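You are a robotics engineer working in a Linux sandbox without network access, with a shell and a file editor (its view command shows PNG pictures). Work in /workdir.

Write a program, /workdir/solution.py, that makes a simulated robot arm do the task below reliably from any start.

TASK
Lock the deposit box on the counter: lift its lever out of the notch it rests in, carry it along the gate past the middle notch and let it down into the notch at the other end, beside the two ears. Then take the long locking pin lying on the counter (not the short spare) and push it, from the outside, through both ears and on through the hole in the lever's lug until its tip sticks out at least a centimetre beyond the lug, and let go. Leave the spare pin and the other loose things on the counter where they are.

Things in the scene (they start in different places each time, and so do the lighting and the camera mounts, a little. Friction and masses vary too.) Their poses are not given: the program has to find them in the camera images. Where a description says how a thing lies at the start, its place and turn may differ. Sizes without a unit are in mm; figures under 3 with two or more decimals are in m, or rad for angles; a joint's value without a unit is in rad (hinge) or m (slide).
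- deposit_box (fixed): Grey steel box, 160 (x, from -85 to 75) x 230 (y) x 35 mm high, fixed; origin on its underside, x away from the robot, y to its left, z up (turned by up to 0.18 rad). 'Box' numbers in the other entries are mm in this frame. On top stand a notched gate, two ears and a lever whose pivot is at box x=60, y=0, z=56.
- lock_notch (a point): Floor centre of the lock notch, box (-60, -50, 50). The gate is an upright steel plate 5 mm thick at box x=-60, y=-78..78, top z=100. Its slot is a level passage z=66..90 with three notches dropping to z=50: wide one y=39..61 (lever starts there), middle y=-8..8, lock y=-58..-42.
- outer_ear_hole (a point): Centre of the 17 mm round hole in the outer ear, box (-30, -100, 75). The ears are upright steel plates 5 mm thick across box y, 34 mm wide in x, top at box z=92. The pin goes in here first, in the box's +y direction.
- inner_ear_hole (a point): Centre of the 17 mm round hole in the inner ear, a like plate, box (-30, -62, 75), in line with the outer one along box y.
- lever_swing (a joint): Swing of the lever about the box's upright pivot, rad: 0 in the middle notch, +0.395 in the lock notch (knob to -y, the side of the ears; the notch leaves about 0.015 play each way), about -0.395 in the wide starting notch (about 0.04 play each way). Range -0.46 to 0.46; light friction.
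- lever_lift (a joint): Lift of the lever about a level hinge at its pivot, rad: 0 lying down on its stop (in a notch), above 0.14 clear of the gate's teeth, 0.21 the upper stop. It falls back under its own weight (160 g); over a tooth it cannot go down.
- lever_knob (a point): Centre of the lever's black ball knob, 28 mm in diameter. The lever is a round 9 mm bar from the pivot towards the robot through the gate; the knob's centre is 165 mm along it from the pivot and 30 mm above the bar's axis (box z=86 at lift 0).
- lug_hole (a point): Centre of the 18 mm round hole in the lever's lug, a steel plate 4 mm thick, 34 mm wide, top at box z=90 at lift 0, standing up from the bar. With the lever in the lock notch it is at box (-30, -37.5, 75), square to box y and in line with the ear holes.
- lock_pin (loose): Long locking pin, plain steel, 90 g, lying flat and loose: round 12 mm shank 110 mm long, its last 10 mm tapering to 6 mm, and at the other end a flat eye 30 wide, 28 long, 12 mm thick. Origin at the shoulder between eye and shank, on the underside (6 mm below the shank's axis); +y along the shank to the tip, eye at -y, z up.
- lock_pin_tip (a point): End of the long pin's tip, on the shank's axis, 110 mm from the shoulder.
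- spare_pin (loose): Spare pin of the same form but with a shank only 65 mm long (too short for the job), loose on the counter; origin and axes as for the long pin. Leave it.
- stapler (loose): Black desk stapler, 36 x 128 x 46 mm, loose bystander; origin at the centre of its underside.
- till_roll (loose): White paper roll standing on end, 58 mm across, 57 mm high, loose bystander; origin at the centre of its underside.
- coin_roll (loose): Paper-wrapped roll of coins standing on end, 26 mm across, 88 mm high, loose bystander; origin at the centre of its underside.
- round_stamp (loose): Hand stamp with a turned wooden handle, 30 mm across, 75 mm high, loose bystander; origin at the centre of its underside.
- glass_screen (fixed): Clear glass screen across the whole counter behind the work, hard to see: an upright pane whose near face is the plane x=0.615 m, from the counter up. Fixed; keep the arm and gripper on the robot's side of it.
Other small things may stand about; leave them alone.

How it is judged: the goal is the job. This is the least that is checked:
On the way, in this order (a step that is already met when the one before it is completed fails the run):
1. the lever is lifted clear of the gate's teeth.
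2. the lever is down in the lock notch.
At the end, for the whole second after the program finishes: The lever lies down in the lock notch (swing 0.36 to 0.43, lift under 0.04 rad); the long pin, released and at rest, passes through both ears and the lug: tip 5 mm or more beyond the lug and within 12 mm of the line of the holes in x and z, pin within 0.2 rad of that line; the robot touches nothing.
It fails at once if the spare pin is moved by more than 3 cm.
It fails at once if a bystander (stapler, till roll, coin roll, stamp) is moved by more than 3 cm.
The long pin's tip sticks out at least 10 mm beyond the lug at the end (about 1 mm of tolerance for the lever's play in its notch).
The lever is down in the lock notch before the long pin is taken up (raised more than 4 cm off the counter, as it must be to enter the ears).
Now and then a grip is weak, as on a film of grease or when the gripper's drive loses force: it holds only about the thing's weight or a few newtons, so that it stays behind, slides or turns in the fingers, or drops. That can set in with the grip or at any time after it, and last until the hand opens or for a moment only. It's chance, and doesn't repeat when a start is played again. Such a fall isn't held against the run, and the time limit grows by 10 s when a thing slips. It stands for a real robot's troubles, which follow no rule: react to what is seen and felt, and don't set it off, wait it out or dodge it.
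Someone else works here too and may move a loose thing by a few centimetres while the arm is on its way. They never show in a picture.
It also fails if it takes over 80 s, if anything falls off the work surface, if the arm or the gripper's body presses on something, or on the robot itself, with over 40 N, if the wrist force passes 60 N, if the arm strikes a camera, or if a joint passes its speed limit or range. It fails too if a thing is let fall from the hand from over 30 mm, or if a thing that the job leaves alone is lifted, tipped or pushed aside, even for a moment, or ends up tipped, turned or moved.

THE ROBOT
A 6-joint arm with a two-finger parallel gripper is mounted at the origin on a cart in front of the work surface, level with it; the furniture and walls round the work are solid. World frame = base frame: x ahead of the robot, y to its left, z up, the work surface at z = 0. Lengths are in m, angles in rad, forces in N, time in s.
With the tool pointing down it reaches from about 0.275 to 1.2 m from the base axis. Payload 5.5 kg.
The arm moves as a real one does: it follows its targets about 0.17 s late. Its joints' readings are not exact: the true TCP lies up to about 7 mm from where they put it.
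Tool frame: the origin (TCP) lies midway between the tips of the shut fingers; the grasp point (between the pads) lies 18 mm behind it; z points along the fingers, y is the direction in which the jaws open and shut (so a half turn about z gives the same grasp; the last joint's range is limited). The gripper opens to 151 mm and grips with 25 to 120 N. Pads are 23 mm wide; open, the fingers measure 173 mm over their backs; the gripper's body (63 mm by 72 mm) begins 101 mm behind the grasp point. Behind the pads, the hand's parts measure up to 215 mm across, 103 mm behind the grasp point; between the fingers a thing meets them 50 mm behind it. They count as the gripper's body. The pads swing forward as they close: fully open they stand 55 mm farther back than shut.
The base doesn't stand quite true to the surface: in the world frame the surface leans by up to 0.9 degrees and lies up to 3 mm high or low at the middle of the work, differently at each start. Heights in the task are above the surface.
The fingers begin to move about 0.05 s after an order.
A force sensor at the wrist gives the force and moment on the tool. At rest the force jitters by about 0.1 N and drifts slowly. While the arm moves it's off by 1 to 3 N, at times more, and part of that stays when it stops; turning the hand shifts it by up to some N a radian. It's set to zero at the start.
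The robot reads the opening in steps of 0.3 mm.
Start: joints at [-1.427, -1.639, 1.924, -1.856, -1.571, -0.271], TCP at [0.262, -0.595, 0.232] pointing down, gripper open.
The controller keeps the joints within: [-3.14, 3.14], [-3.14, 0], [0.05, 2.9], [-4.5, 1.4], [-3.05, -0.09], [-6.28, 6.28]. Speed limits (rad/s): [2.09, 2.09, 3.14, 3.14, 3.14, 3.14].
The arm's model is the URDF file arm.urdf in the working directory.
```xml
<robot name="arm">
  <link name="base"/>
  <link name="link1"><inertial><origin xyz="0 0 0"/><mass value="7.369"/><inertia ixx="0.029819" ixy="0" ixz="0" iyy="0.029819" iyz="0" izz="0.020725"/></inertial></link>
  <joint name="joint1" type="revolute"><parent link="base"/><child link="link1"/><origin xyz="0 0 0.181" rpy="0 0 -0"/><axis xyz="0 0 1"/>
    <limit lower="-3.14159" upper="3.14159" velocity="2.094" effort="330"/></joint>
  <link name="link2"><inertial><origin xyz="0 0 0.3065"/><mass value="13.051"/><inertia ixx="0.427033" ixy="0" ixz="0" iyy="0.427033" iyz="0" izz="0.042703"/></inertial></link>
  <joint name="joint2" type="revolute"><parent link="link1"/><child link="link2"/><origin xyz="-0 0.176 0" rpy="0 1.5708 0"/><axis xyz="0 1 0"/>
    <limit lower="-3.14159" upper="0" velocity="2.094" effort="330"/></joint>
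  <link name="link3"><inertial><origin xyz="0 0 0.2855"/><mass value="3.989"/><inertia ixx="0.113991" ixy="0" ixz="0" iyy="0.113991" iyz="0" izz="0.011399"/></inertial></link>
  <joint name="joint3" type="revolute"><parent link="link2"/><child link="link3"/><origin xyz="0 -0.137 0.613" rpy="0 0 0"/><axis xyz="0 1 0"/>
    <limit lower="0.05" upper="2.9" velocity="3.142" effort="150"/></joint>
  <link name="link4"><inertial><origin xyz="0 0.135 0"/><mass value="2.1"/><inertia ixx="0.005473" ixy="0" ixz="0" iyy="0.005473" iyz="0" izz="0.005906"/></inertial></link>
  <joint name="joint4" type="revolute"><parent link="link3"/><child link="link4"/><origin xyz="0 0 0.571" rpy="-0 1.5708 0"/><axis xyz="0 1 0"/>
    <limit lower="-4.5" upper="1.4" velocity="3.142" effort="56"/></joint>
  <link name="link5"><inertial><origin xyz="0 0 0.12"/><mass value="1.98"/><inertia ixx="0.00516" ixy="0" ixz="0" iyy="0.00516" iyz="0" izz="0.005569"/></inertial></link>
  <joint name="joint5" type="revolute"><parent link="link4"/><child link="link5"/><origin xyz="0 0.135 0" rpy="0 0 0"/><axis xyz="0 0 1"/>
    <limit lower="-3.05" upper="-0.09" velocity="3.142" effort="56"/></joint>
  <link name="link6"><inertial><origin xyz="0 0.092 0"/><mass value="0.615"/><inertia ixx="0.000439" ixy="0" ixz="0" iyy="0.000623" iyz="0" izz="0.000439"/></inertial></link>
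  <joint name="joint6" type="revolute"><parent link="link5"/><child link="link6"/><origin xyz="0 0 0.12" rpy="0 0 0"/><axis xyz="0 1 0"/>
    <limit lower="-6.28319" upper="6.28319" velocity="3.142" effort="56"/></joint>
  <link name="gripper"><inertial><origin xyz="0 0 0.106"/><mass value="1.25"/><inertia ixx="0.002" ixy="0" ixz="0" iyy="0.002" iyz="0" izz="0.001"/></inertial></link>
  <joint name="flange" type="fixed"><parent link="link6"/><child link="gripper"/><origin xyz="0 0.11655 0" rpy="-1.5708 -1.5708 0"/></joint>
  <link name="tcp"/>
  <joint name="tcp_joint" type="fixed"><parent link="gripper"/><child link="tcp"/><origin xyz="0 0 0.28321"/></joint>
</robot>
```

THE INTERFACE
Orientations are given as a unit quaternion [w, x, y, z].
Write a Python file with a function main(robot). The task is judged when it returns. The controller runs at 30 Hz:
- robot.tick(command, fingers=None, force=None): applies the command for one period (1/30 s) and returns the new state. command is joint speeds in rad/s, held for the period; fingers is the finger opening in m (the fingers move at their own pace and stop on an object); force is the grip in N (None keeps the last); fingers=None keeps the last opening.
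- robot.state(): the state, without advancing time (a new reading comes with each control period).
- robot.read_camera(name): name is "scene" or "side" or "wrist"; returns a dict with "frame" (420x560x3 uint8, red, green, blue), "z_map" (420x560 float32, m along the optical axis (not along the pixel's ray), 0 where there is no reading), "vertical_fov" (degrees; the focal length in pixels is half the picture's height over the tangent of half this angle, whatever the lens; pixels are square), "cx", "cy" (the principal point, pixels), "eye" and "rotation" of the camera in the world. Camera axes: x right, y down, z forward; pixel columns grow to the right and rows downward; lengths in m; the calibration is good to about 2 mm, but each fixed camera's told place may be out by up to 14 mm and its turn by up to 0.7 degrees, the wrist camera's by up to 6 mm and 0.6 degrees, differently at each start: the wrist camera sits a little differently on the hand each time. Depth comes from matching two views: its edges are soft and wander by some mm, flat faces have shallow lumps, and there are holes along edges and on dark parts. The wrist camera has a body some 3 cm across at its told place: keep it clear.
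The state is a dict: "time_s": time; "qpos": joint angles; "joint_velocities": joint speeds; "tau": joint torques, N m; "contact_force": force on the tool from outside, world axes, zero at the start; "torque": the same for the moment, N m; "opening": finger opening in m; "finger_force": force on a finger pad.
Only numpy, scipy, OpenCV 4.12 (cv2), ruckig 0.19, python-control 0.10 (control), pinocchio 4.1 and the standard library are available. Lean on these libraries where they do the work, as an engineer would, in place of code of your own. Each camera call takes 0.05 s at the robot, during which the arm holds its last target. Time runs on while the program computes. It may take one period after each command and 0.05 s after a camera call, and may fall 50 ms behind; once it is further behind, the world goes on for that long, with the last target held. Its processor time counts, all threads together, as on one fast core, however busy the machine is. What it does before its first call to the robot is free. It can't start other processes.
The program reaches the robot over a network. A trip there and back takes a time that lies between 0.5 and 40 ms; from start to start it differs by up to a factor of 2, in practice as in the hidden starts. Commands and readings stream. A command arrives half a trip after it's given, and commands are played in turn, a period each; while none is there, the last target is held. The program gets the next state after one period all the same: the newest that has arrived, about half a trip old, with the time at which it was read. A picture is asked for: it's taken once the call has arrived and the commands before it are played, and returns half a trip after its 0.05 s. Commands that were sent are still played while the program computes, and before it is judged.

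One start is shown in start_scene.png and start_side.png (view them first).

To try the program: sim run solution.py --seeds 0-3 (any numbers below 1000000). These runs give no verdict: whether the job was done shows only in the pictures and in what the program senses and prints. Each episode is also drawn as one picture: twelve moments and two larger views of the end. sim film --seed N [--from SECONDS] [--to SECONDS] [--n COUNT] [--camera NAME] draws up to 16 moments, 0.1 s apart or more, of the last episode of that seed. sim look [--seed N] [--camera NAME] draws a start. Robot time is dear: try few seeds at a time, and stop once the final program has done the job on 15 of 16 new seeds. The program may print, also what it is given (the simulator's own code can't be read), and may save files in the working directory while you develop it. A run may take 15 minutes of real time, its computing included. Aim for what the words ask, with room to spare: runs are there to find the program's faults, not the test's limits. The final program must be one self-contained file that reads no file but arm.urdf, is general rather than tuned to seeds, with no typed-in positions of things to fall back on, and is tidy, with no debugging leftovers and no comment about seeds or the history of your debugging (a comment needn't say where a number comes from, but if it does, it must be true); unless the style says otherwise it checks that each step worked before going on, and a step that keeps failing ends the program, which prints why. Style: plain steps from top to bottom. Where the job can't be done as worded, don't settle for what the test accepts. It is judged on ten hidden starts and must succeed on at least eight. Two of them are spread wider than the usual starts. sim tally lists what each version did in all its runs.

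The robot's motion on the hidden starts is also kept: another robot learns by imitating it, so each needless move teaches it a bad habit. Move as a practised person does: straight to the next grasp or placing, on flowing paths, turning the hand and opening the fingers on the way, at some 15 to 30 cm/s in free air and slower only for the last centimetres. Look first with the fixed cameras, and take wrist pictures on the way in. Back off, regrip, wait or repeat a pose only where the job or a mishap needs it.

View /workdir/start_scene.png

View /workdir/start_side.png

```bash
cd /workdir; ls -la; sim --help; cat arm.urdf | head -5; nproc; python3 -c "import matplotlib" 
```

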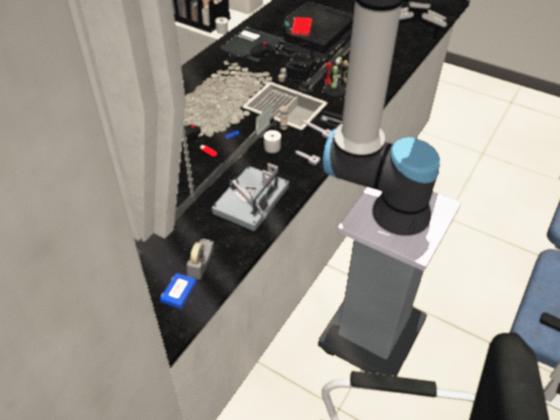

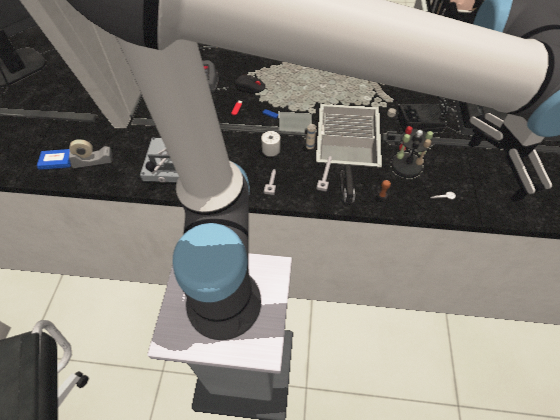

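```text
total 716
drwxr-xr-x  3 agent agent   4096 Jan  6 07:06 .
drwxr-xr-x 23 root  root    4096 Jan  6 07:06 ..
-rw-r--r--  1 agent agent   2863 Jan  1  1970 arm.urdf
drwxr-xr-x  2 agent agent   4096 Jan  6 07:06 pics
-rw-r--r--  1 agent agent 352346 Jan  1  1970 start_scene.png
-rw-r--r--  1 agent agent 359149 Jan  1  1970 start_side.png
usage: sim [-h] {run,look,film,tally} ...

positional arguments:
  {run,look,film,tally}

options:
  -h, --help            show this help message and exit
<robot name="arm">
  <link name="base"/>
  <link name="link1"><inertial><origin xyz="0 0 0"/><mass value="7.369"/><inertia ixx="0.029819" ixy="0" ixz="0" iyy="0.029819" iyz="0" izz="0.020725"/></inertial></link>
  <joint name="joint1" type="revolute"><parent link="base"/><child link="link1"/><origin xyz="0 0 0.181" rpy="0 0 -0"/><axis xyz="0 0 1"/>
    <limit lower="-3.14159" upper="3.14159" velocity="2.094" effort="330"/></joint>
4
```

```bash
cd /workdir; for c in run look film tally; do sim $c --help; done; ls pics; python3 -V; python3 -c "import matplotlib; print(1)"; pip list 2>/dev/null
```

```bash
cd /workdir; sim look --seed 1; sim look --seed 1 --camera wrist; ls pics
```

```text
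usage: sim run [-h] [--seeds SEEDS] [--film] program

positional arguments:
  program

options:
  -h, --help     show this help message and exit
  --seeds SEEDS
  --film
usage: sim look [-h] [--seed SEED] [--camera CAMERA]

options:
  -h, --help       show this help message and exit
  --seed SEED
  --camera CAMERA
usage: sim film [-h] [--seed SEED] [--from START] [--to STOP] [--n N]
                [--camera CAMERA]

options:
  -h, --help       show this help message and exit
  --seed SEED
  --from START
  --to STOP
  --n N
  --camera CAMERA
usage: sim tally [-h] [program]

positional arguments:
  program

options:
  -h, --help  show this help message and exit
Python 3.13.15
1
```

```text
picture: /workdir/pics/look_1.png
picture: /workdir/pics/look_2.png
look_1.png
look_2.png
```

View /workdir/pics/look_1.png

View /workdir/pics/look_2.png

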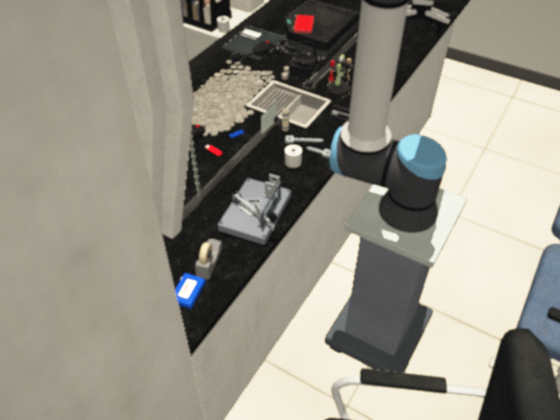

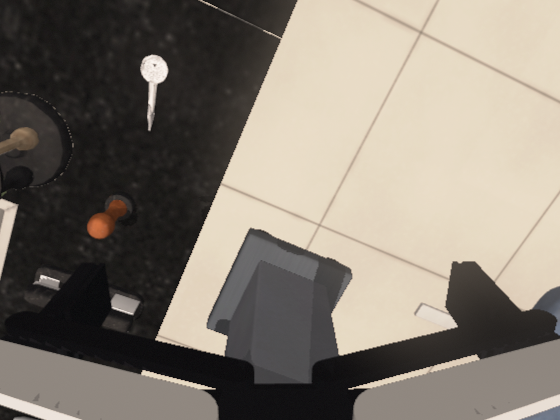

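```bash
cd /workdir; mkdir -p dev data; cat > dev/cap.py <<'E'
import numpy as np, pickle, time, os
def main(robot):
    d={n:robot.read_camera(n) for n in ("scene","side","wrist")}
    d['state']=robot.state()
    n=len([f for f in os.listdir('/workdir/data') if f.startswith('start')])
    pickle.dump(d,open(f'/workdir/data/start_{time.time_ns()}.pkl','wb'))
    print(d['state'])
    for n in ("scene","side","wrist"):
        print(n,{k:np.round(v,4).tolist() for k,v in d[n].items() if k not in('frame','z_map')})
E
time sim run dev/cap.py --seeds 0-5; ls data pics
```

```text
seed 0: ran (1.56 s)
  peaks (forces smoothed over 0.04 s; joint_speed as a share of its limit): {'wrist_N': 0.03, 'joint_speed': 0.0}
  printed:
    {'time_s': 0.2417, 'qpos': array([-1.42700168, -1.63869873,  1.92420014, -1.85629739, -1.57079917,
           -0.27100107]), 'joint_velocities': array([ 7.47281593e-04,  1.57806263e-03, -4.47837831e-04,  5.30737387e-04,
           -2.75278312e-05,  7.13416500e-04]), 'tau': array([-3.03641882e-01, -4.01685986e+01, -4.72097107e+01, -4.49443269e+00,
            4.59013702e-03,  2.02937592e-02]), 'contact_force': array([ 0.00410232, -0.01726187,  0.03631974]), 'torque': array([-0.00381359,  0.00381852, -0.00372287]), 'finger_force': 0.0, 'opening': 0.15092}
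    scene {'vertical_fov': 41.3827, 'cx': 277.9412, 'cy': 208.8168, 'eye': [-0.2997, 1.2504, 1.3414], 'rotation': [0.0994, -0.2289, 0.9036, -0.3481]}
    side {'vertical_fov': 55.2341, 'cx': 273.0238, 'cy': 212.6011, 'eye': [-0.4005, -0.1953, 0.9557], 'rotation': [-0.233, 0.7085, -0.6379, 0.1917]}
    wrist {'vertical_fov': 51.7642, 'cx': 270.9761, 'cy': 207.7655, 'eye': [0.3083, -0.6825, 0.4555], 'rotation': [-0.0383, -0.2021, 0.9619, 0.1799]}
seed 1: ran (1.52 s)
  peaks (forces smoothed over 0.04 s; joint_speed as a share of its limit): {'wrist_N': 0.03, 'joint_speed': 0.0}
  printed:
    {'time_s': 0.2083, 'qpos': array([-1.4269994 , -1.63870177,  1.92420043, -1.85630069, -1.57079766,
           -0.27099956]), 'joint_velocities': array([-5.66566011e-04,  1.94177757e-04,  1.39226099e-05,  4.12495930e-04,
           -1.73584132e-04,  1.22540057e-03]), 'tau': array([ 4.83450983e-01, -4.08153757e+01, -4.70442197e+01, -4.53139406e+00,
            5.58108456e-02, -2.40823899e-02]), 'contact_force': array([-0.12853234,  0.01557814, -0.02474354]), 'torque': array([-0.0029245 ,  0.00019145, -0.00129785]), 'finger_force': 0.0, 'opening': 0.15092}
    scene {'vertical_fov': 41.3827, 'cx': 277.9412, 'cy': 208.8168, 'eye': [-0.2639, 1.2834, 1.331], 'rotation': [0.0966, -0.2523, 0.8962, -0.3519]}
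    side {'vertical_fov': 55.2341, 'cx': 273.0238, 'cy': 212.6011, 'eye': [-0.3707, -0.1824, 0.989], 'rotation': [-0.2137, 0.7123, -0.6412, 0.1895]}
    wrist {'vertical_fov': 51.7642, 'cx': 270.9761, 'cy': 207.7655, 'eye': [0.3083, -0.6825, 0.4555], 'rotation': [-0.0383, -0.2021, 0.9619, 0.1799]}
seed 2: ran (1.51 s)
  peaks (forces smoothed over 0.04 s; joint_speed as a share of its limit): {'wrist_N': 0.04, 'joint_speed': 0.0}
  printed:
    {'time_s': 0.2, 'qpos': array([-1.42700153, -1.6386987 ,  1.9242004 , -1.85629985, -1.57079774,
           -0.27100176]), 'joint_velocities': array([ 0.00124881, -0.00084329, -0.00048097,  0.00112081, -0.00085587,
           -0.00036198]), 'tau': array([-4.91454199e-01, -4.00669502e+01, -4.71773837e+01, -4.50166394e+00,
           -9.27424472e-03, -5.63475071e-03]), 'contact_force': array([-0.1479315 , -0.11623203, -0.26833161]), 'torque': array([0.0067596 , 0.00345867, 0.00042279]), 'finger_force': 0.0, 'opening': 0.15092}
    scene {'vertical_fov': 41.3827, 'cx': 277.9412, 'cy': 208.8168, 'eye': [-0.3108, 1.2538, 1.3392], 'rotation': [0.1013, -0.2483, 0.8985, -0.3475]}
    side {'vertical_fov': 55.2341, 'cx': 273.0238, 'cy': 212.6011, 'eye': [-0.3782, -0.1934, 0.9703], 'rotation': [-0.2425, 0.7157, -0.626, 0.1925]}
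    wrist {'vertical_fov': 51.7642, 'cx': 270.9761, 'cy': 207.7655, 'eye': [0.3083, -0.6825, 0.4555], 'rotation': [-0.0383, -0.2021, 0.9619, 0.1799]}
seed 3: ran (1.57 s)
  peaks (forces smoothed over 0.04 s; joint_speed as a share of its limit): {'wrist_N': 0.04, 'joint_speed': 0.0}
  printed:
    {'time_s': 0.25, 'qpos': array([-1.42700069, -1.63870041,  1.92419901, -1.85629991, -1.5707984 ,
           -0.27100103]), 'joint_velocities': array([ 0.00050412, -0.00027821,  0.00112127, -0.00045899,  0.00065377,
           -0.00132189]), 'tau': array([-6.79731713e-01, -4.06772740e+01, -4.70697866e+01, -4.49890850e+00,
           -3.56029733e-02, -3.78227053e-02]), 'contact_force': array([ 0.0100616 , -0.00932423, -0.16347945]), 'torque': array([-0.00599729, -0.00014908, -0.0013402 ]), 'finger_force': 0.0, 'opening': 0.15092}
    scene {'vertical_fov': 41.3827, 'cx': 277.9412, 'cy': 208.8168, 'eye': [-0.3149, 1.2754, 1.3245], 'rotation': [0.1028, -0.2569, 0.8917, -0.3583]}
    side {'vertical_fov': 55.2341, 'cx': 273.0238, 'cy': 212.6011, 'eye': [-0.4157, -0.1863, 0.9562], 'rotation': [-0.2315, 0.7312, -0.6065, 0.2096]}
    wrist {'vertical_fov': 51.7642, 'cx': 270.9761, 'cy': 207.7655, 'eye': [0.3083, -0.6825, 0.4555], 'rotation': [-0.0383, -0.2021, 0.9619, 0.1799]}
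seed 4: ran (1.52 s)
  peaks (forces smoothed over 0.04 s; joint_speed as a share of its limit): {'wrist_N': 0.04, 'joint_speed': 0.0}
  printed:
    {'time_s': 0.2083, 'qpos': array([-1.42700185, -1.63869962,  1.92419923, -1.85630231, -1.57079867,
           -0.27100164]), 'joint_velocities': array([ 0.00069813, -0.00073625,  0.00162901, -0.00133615,  0.0008985 ,
            0.00074268]), 'tau': array([ 4.10300903e-01, -4.09832160e+01, -4.70793855e+01, -4.52782193e+00,
            6.18974464e-02,  2.73073200e-02]), 'contact_force': array([0.13757475, 0.27752975, 0.06470553]), 'torque': array([-0.0045078 ,  0.00285959,  0.00267915]), 'finger_force': 0.0, 'opening': 0.15092}
    scene {'vertical_fov': 41.3827, 'cx': 277.9412, 'cy': 208.8168, 'eye': [-0.2776, 1.2932, 1.3577], 'rotation': [0.0902, -0.2536, 0.8952, -0.3552]}
    side {'vertical_fov': 55.2341, 'cx': 273.0238, 'cy': 212.6011, 'eye': [-0.3856, -0.182, 0.9901], 'rotation': [-0.222, 0.7209, -0.6256, 0.1992]}
    wrist {'vertical_fov': 51.7642, 'cx': 270.9761, 'cy': 207.7655, 'eye': [0.3083, -0.6825, 0.4555], 'rotation': [-0.0383, -0.2021, 0.9619, 0.1799]}
seed 5: ran (1.53 s)
  peaks (forces smoothed over 0.04 s; joint_speed as a share of its limit): {'wrist_N': 0.04, 'joint_speed': 0.0}
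  printed:
    {'time_s': 0.225, 'qpos': array([-1.427001  , -1.63870025,  1.92419924, -1.85630074, -1.57079877,
           -0.27100055]), 'joint_velocities': array([ 2.38045922e-04, -6.92141315e-04, -3.89874975e-04,  1.72569245e-03,
           -7.04144540e-05, -3.38074290e-04]), 'tau': array([-5.29317376e-01, -3.97925688e+01, -4.72999022e+01, -4.55495292e+00,
            2.03760182e-03, -1.35647341e-02]), 'contact_force': array([-0.01016262, -0.02649743,  0.1163252 ]), 'torque': array([-0.00593383,  0.00063538,  0.00046328]), 'finger_force': 0.0, 'opening': 0.15092}
    scene {'vertical_fov': 41.3827, 'cx': 277.9412, 'cy': 208.8168, 'eye': [-0.289, 1.2771, 1.3422], 'rotation': [0.1048, -0.2481, 0.8947, -0.3564]}
    side {'vertical_fov': 55.2341, 'cx': 273.0238, 'cy': 212.6011, 'eye': [-0.3761, -0.2066, 0.9659], 'rotation': [-0.2366, 0.7227, -0.6231, 0.1831]}
    wrist {'vertical_fov': 51.7642, 'cx': 270.9761, 'cy': 207.7655, 'eye': [0.3083, -0.6825, 0.4555], 'rotation': [-0.0383, -0.2021, 0.9619, 0.1799]}
6 run
data:
start_1799219215681228066.pkl
start_1799219216347765053.pkl
start_1799219216440873289.pkl
start_1799219216543605373.pkl
start_1799219223063147256.pkl
start_1799219223112991132.pkl

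pics:
look_1.png
look_2.png

real	0m14.361s
user	0m0.032s
sys	0m0.004s
```

```bash
cd /workdir; cat > dev/util.py <<'E'
import numpy as np, pickle, glob, cv2
from scipy.spatial.transform import Rotation as Rot
import matplotlib; matplotlib.use('Agg')
import matplotlib.pyplot as plt
def R(c): w,x,y,z=c['rotation']; return Rot.from_quat([x,y,z,w]).as_matrix()
def cloud(c):
    z=c['z_map']; h,w=z.shape; f=h/2/np.tan(np.radians(c['vertical_fov'])/2)
    u,v=np.meshgrid(np.arange(w),np.arange(h))
    P=np.stack([(u-c['cx'])/f*z,(v-c['cy'])/f*z,z],-1)
    return P@R(c).T+np.array(c['eye'])
def ortho(c,z=0,x0=.25,x1=.7,y0=-.65,y1=.5,res=.001):
    X,Y=np.meshgrid(np.arange(x1,x0,-res),np.arange(y1,y0,-res),indexing='ij')
    p=(np.stack([X,Y,X*0+z],-1)-c['eye'])@R(c); f=210/np.tan(np.radians(c['vertical_fov'])/2)
    return cv2.remap(c['frame'],(p[...,0]/p[...,2]*f+c['cx']).astype('f'),(p[...,1]/p[...,2]*f+c['cy']).astype('f'),cv2.INTER_CUBIC)
E
cat > dev/v1.py <<'E'
from util import *
fs=sorted(glob.glob('../data/start*'))
fig,ax=plt.subplots(6,2,figsize=(20,22))
for i,f in enumerate(fs):
    d=pickle.load(open(f,'rb'))
    for j,n in enumerate(('scene','side')):
        ax[i,j].imshow(ortho(d[n]),extent=(.5,-.65,.25,.7))
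plt.tight_layout();plt.savefig('../pics/a.png',dpi=90)
fig,ax=plt.subplots(3,2,figsize=(20,13))
for i,f in enumerate(fs[:3]):
    d=pickle.load(open(f,'rb'))
    for j,n in enumerate(('scene','side')):
        P=cloud(d[n])[d[n]['z_map']>0]; P=P[(P[:,2]<.15)&(P[:,2]>-.05)]
        s=ax[i,j].scatter(P[:,1],P[:,0],c=P[:,2],s=8,vmin=-.02,vmax=.1,cmap='turbo');ax[i,j].set_xlim(.5,-.65);ax[i,j].set_ylim(.25,.7);ax[i,j].set_aspect(1)
plt.tight_layout();plt.savefig('../pics/b.png',dpi=90)
E
cd dev; python3 v1.py
```

View /workdir/pics/a.png

View /workdir/pics/b.png

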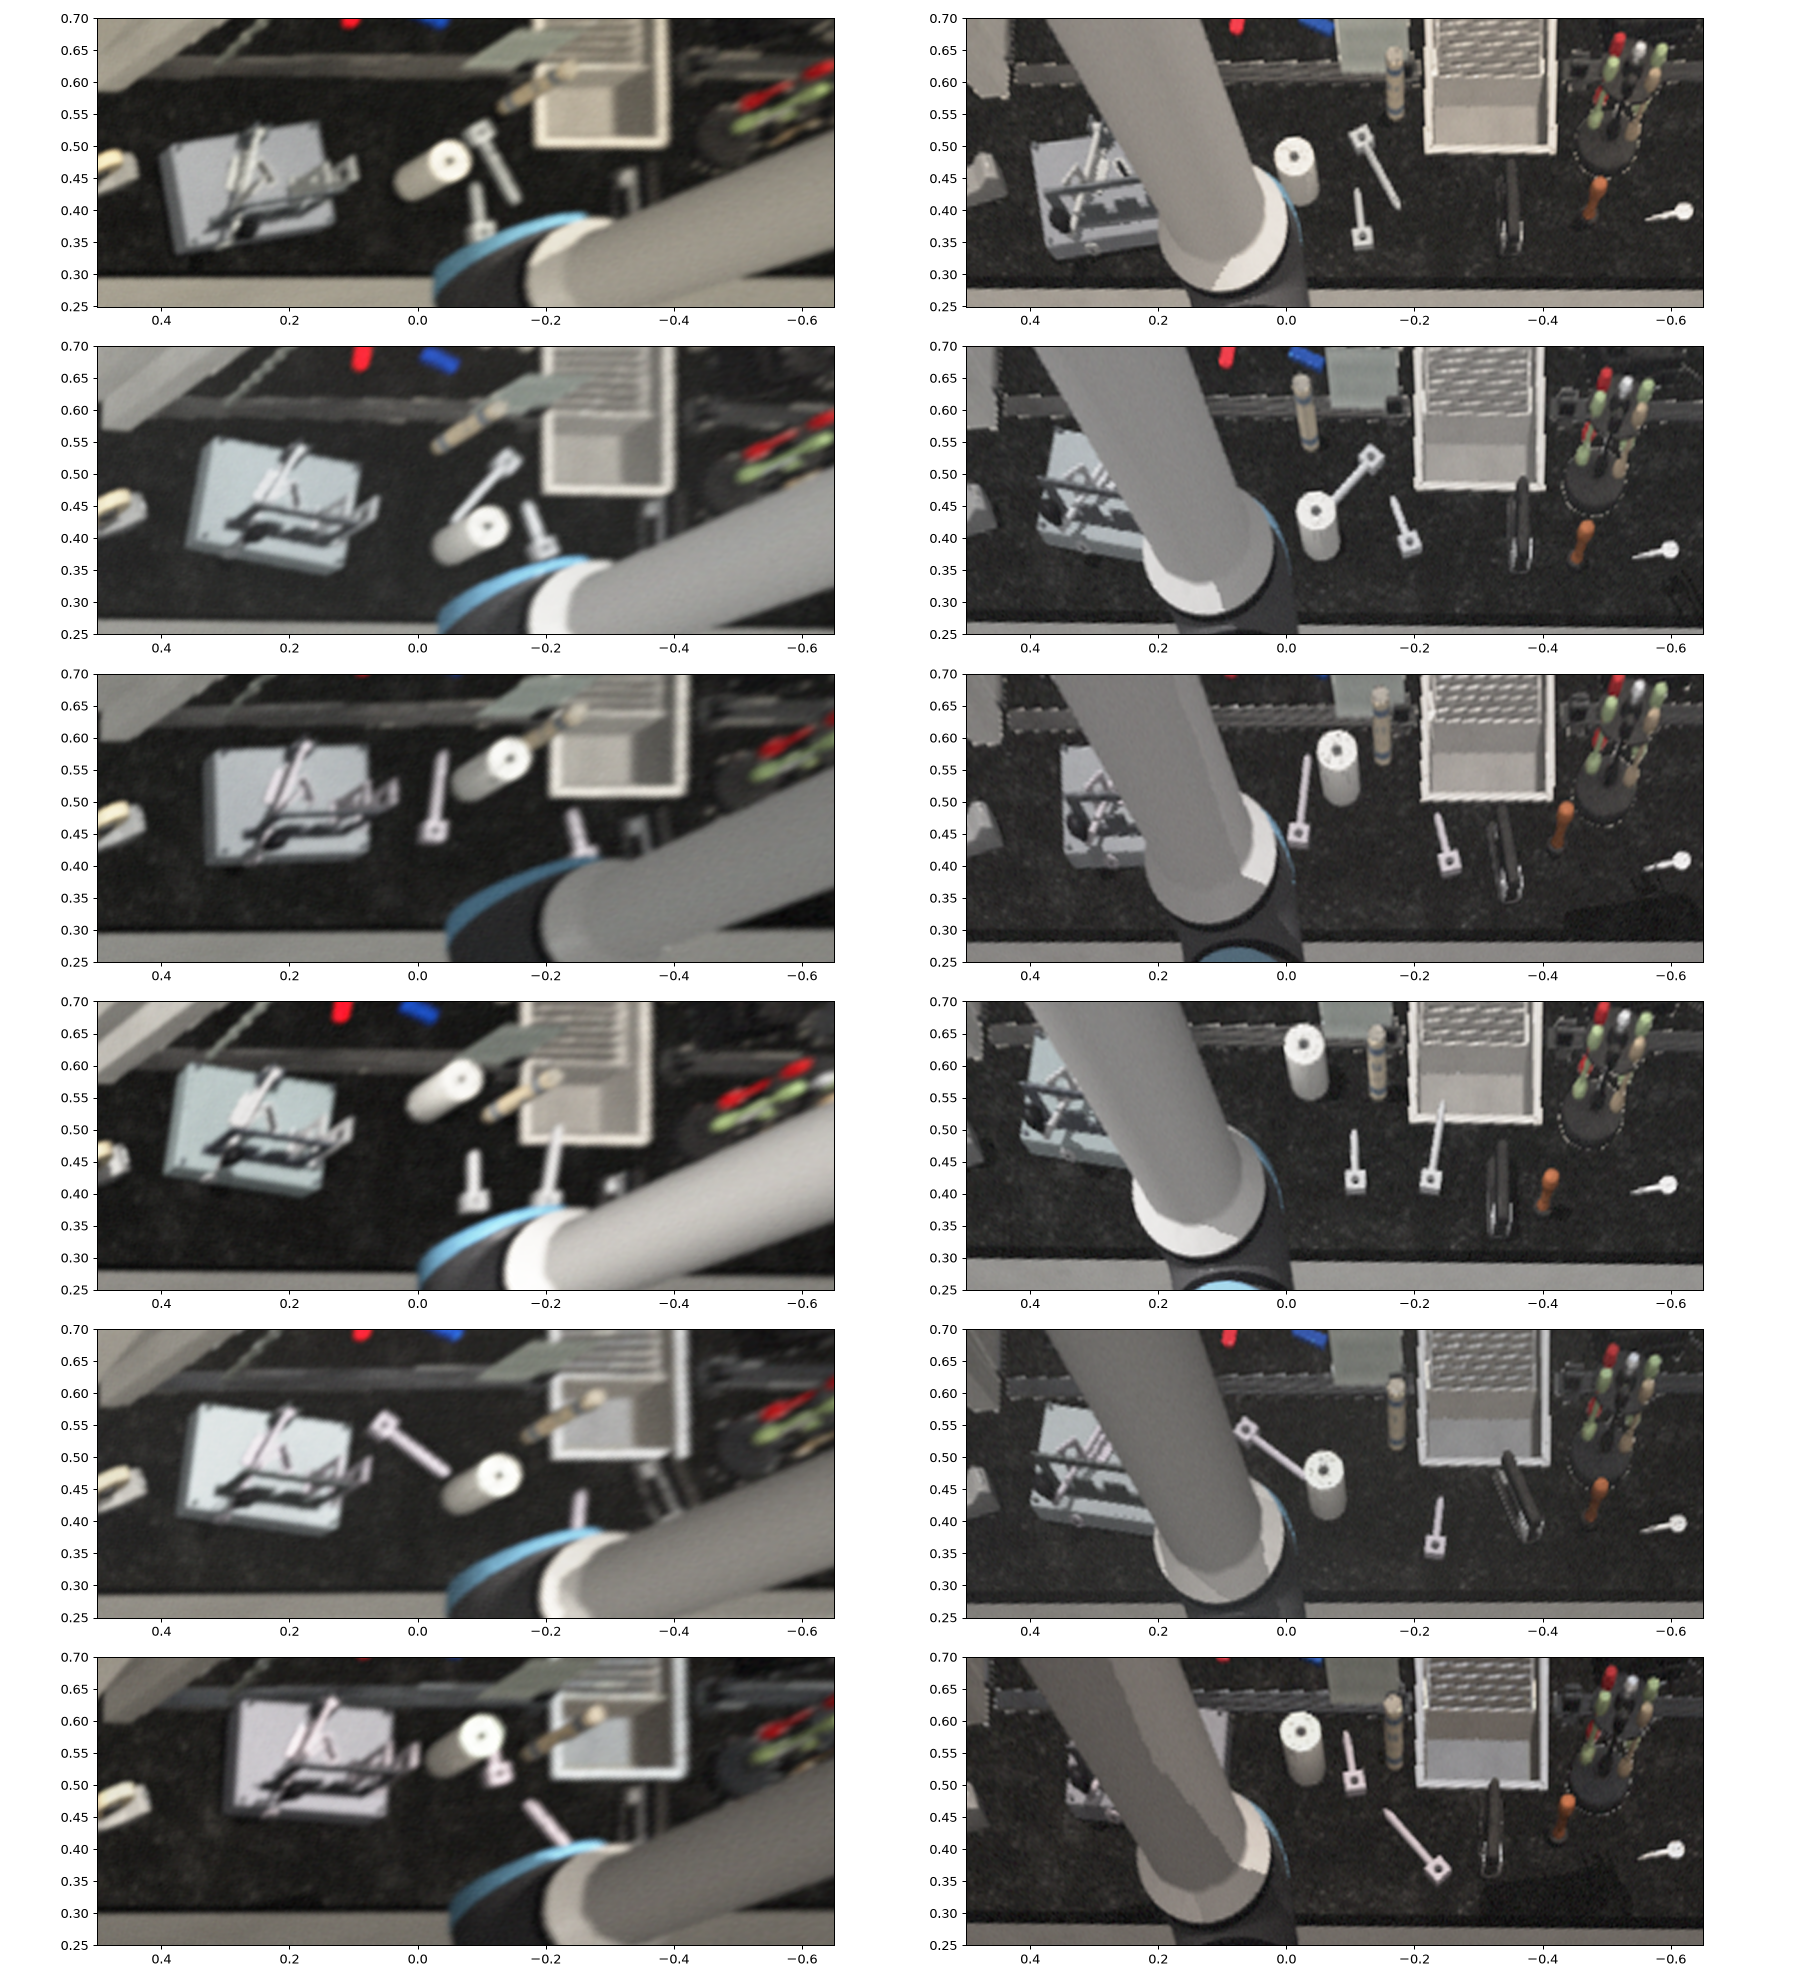

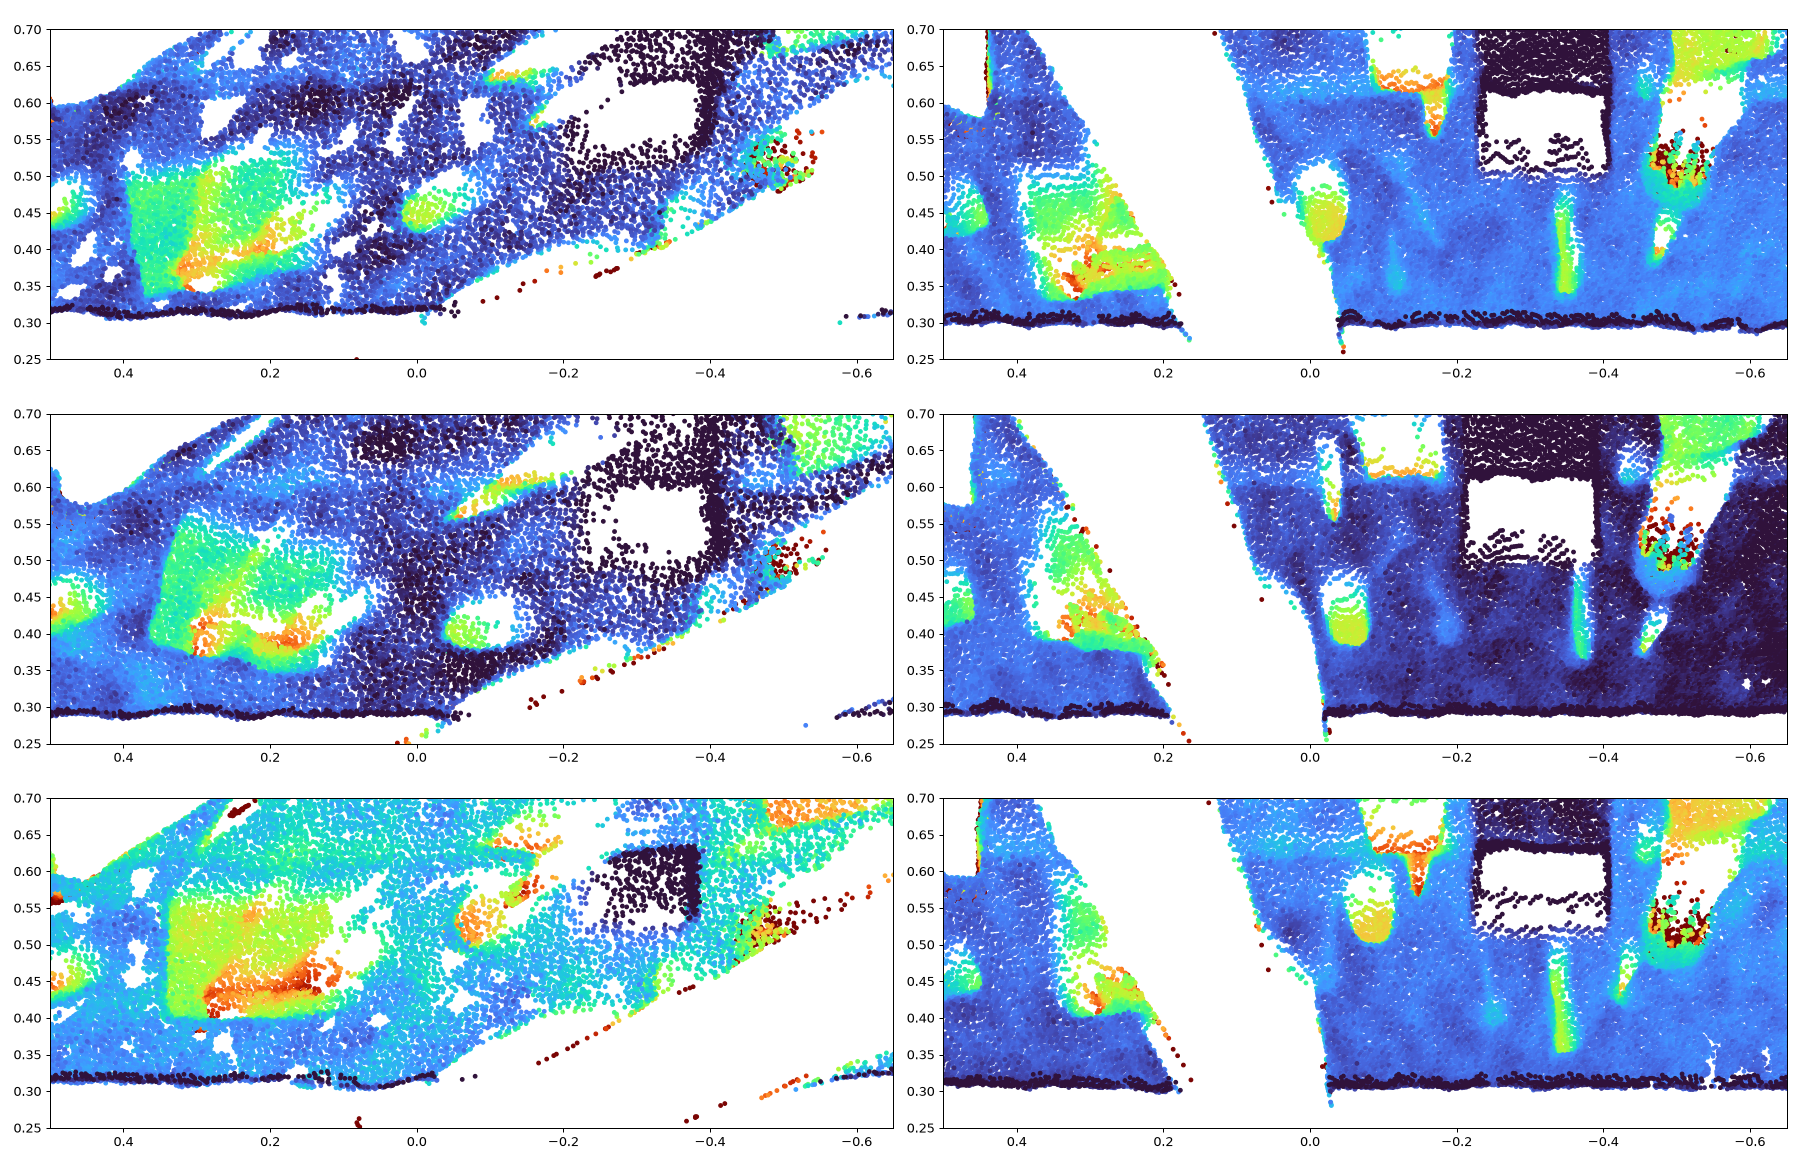

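```bash
cd /workdir; cat > dev/probe1.py <<'E'
import numpy as np, pickle, time, pinocchio as pin
from scipy.spatial.transform import Rotation as Rot
M=pin.buildModelFromUrdf('arm.urdf'); D=M.createData(); F=M.getFrameId('tcp')
def fk(q):
    pin.framesForwardKinematics(M,D,q); return D.oMf[F].homogeneous.copy()
def ik(T,q):
    for _ in range(4):
        C=fk(q); e=np.r_[T[:3,3]-C[:3,3],pin.log3(T[:3,:3]@C[:3,:3].T)]
        q=q+np.linalg.solve(pin.computeFrameJacobian(M,D,q,F,pin.LOCAL_WORLD_ALIGNED),e)
    return q
def pose(p):
    T=np.eye(4); c,s=np.cos(p[3]),np.sin(p[3]); T[:3,:3]=[[c,s,0],[s,-c,0],[0,0,-1]]; T[:3,3]=p[:3]; return T
def main(robot):
    st=robot.state(); q=st['qpos'].copy(); T=fk(q); p=np.r_[T[:3,3],np.arctan2(T[1,0],T[0,0])]
    log=[];pics=[]
    def snap(n='wrist',tag=''):
        c=robot.read_camera(n); c['st']=robot.state(); c['name']=n;c['tag']=tag; c['p']=p.copy(); pics.append(c); return c
    snap('scene');snap('side');c=snap()
    C=np.eye(4); w,x,y,z=c['rotation']; C[:3,:3]=Rot.from_quat([x,y,z,w]).as_matrix(); C[:3,3]=c['eye']
    X=np.linalg.inv(T)@C; print(np.round(X,5),p)
    y0=0 if X[0,3]>0 else np.pi*np.sign(p[3])
    def go(t,dur,f=None,at=(),settle=10):
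        nonlocal q,p
        t=np.array(t,float); t[3]+=y0; a=p.copy(); n=int(dur*30)
        for i in range(1,n+1+settle):
            s=min(i/n,1); s=s**3*(10-15*s+6*s*s); p=a+(t-a)*s
            qn=ik(pose(p),q); st=robot.tick((qn-q)*30,f); q=qn; log.append((q.copy(),st))
            if i in [int(k*n) for k in at]: snap(tag='moving')
        snap(tag='still')
    go([.37,.26,.26,0],4.5,None,(.4,.5,.6,.7,.8))
    go([.37,.26,.20,0],.8,.06)
    go([.36,.26,.14,0],.8,.06)
    go([.36,.16,.14,0],1,.028)
    go([.44,.05,.2,1.57],1.6,.03,(.5,))
    go([.44,-.1,.16,1.57],1.2,.05)
    go([.42,-.1,.16,0],1.5,.0)
    pickle.dump((pics,log),open(f'/workdir/data/p1_{time.time_ns()}.pkl','wb'))
E
sim run dev/probe1.py --seeds 0-2; cat > dev/v2.py <<'E'
from util import *
import sys
pics,log=pickle.load(open(sorted(glob.glob('../data/p1*'))[int(sys.argv[1])],'rb'))
w=[c['frame'] for c in pics if c['name']=='wrist'][1:]
cv2.imwrite('../pics/a.png',np.vstack([np.hstack(w[i:i+3]) for i in range(0,12,3)])[...,::-1])
E
cd dev; python3 v2.py 0
```

View /workdir/pics/a.png

```text
seed 0: ran (16.48 s, 0.06 s of it while the program computed)
  peaks (forces smoothed over 0.04 s; joint_speed as a share of its limit): {'wrist_N': 3.0, 'joint_speed': 0.62}
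  printed:
    [[-4.6000e-04 -9.3232e-01 -3.6163e-01  9.8840e-02]
     [ 1.0000e+00 -8.0000e-04  7.7000e-04 -7.1100e-03]
     [-1.0100e-03 -3.6162e-01  9.3232e-01 -2.2348e-01]
     [ 0.0000e+00  0.0000e+00  0.0000e+00  1.0000e+00]] [ 0.2619503  -0.59489487  0.23200898 -1.15599458]
seed 1: ran (16.27 s)
  peaks (forces smoothed over 0.04 s; joint_speed as a share of its limit): {'wrist_N': 3.0, 'joint_speed': 0.62}
  printed:
    [[-4.6000e-04 -9.3232e-01 -3.6163e-01  9.8840e-02]
     [ 1.0000e+00 -7.9000e-04  7.7000e-04 -7.1100e-03]
     [-1.0100e-03 -3.6163e-01  9.3232e-01 -2.2348e-01]
     [ 0.0000e+00  0.0000e+00  0.0000e+00  1.0000e+00]] [ 0.2619515  -0.59489618  0.23200964 -1.15599698]
seed 2: ran (16.15 s)
  peaks (forces smoothed over 0.04 s; joint_speed as a share of its limit): {'wrist_N': 2.75, 'joint_speed': 0.62}
  printed:
    [[-4.6000e-04 -9.3232e-01 -3.6163e-01  9.8840e-02]
     [ 1.0000e+00 -7.9000e-04  7.7000e-04 -7.1000e-03]
     [-1.0100e-03 -3.6162e-01  9.3232e-01 -2.2349e-01]
     [ 0.0000e+00  0.0000e+00  0.0000e+00  1.0000e+00]] [ 0.2619519  -0.59489479  0.23200886 -1.15599616]
seed 0 drawn, picture: /workdir/pics/film_9_0.png
seed 1 drawn, picture: /workdir/pics/film_9_1.png
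seed 2 drawn, picture: /workdir/pics/film_9_2.png
3 run
```

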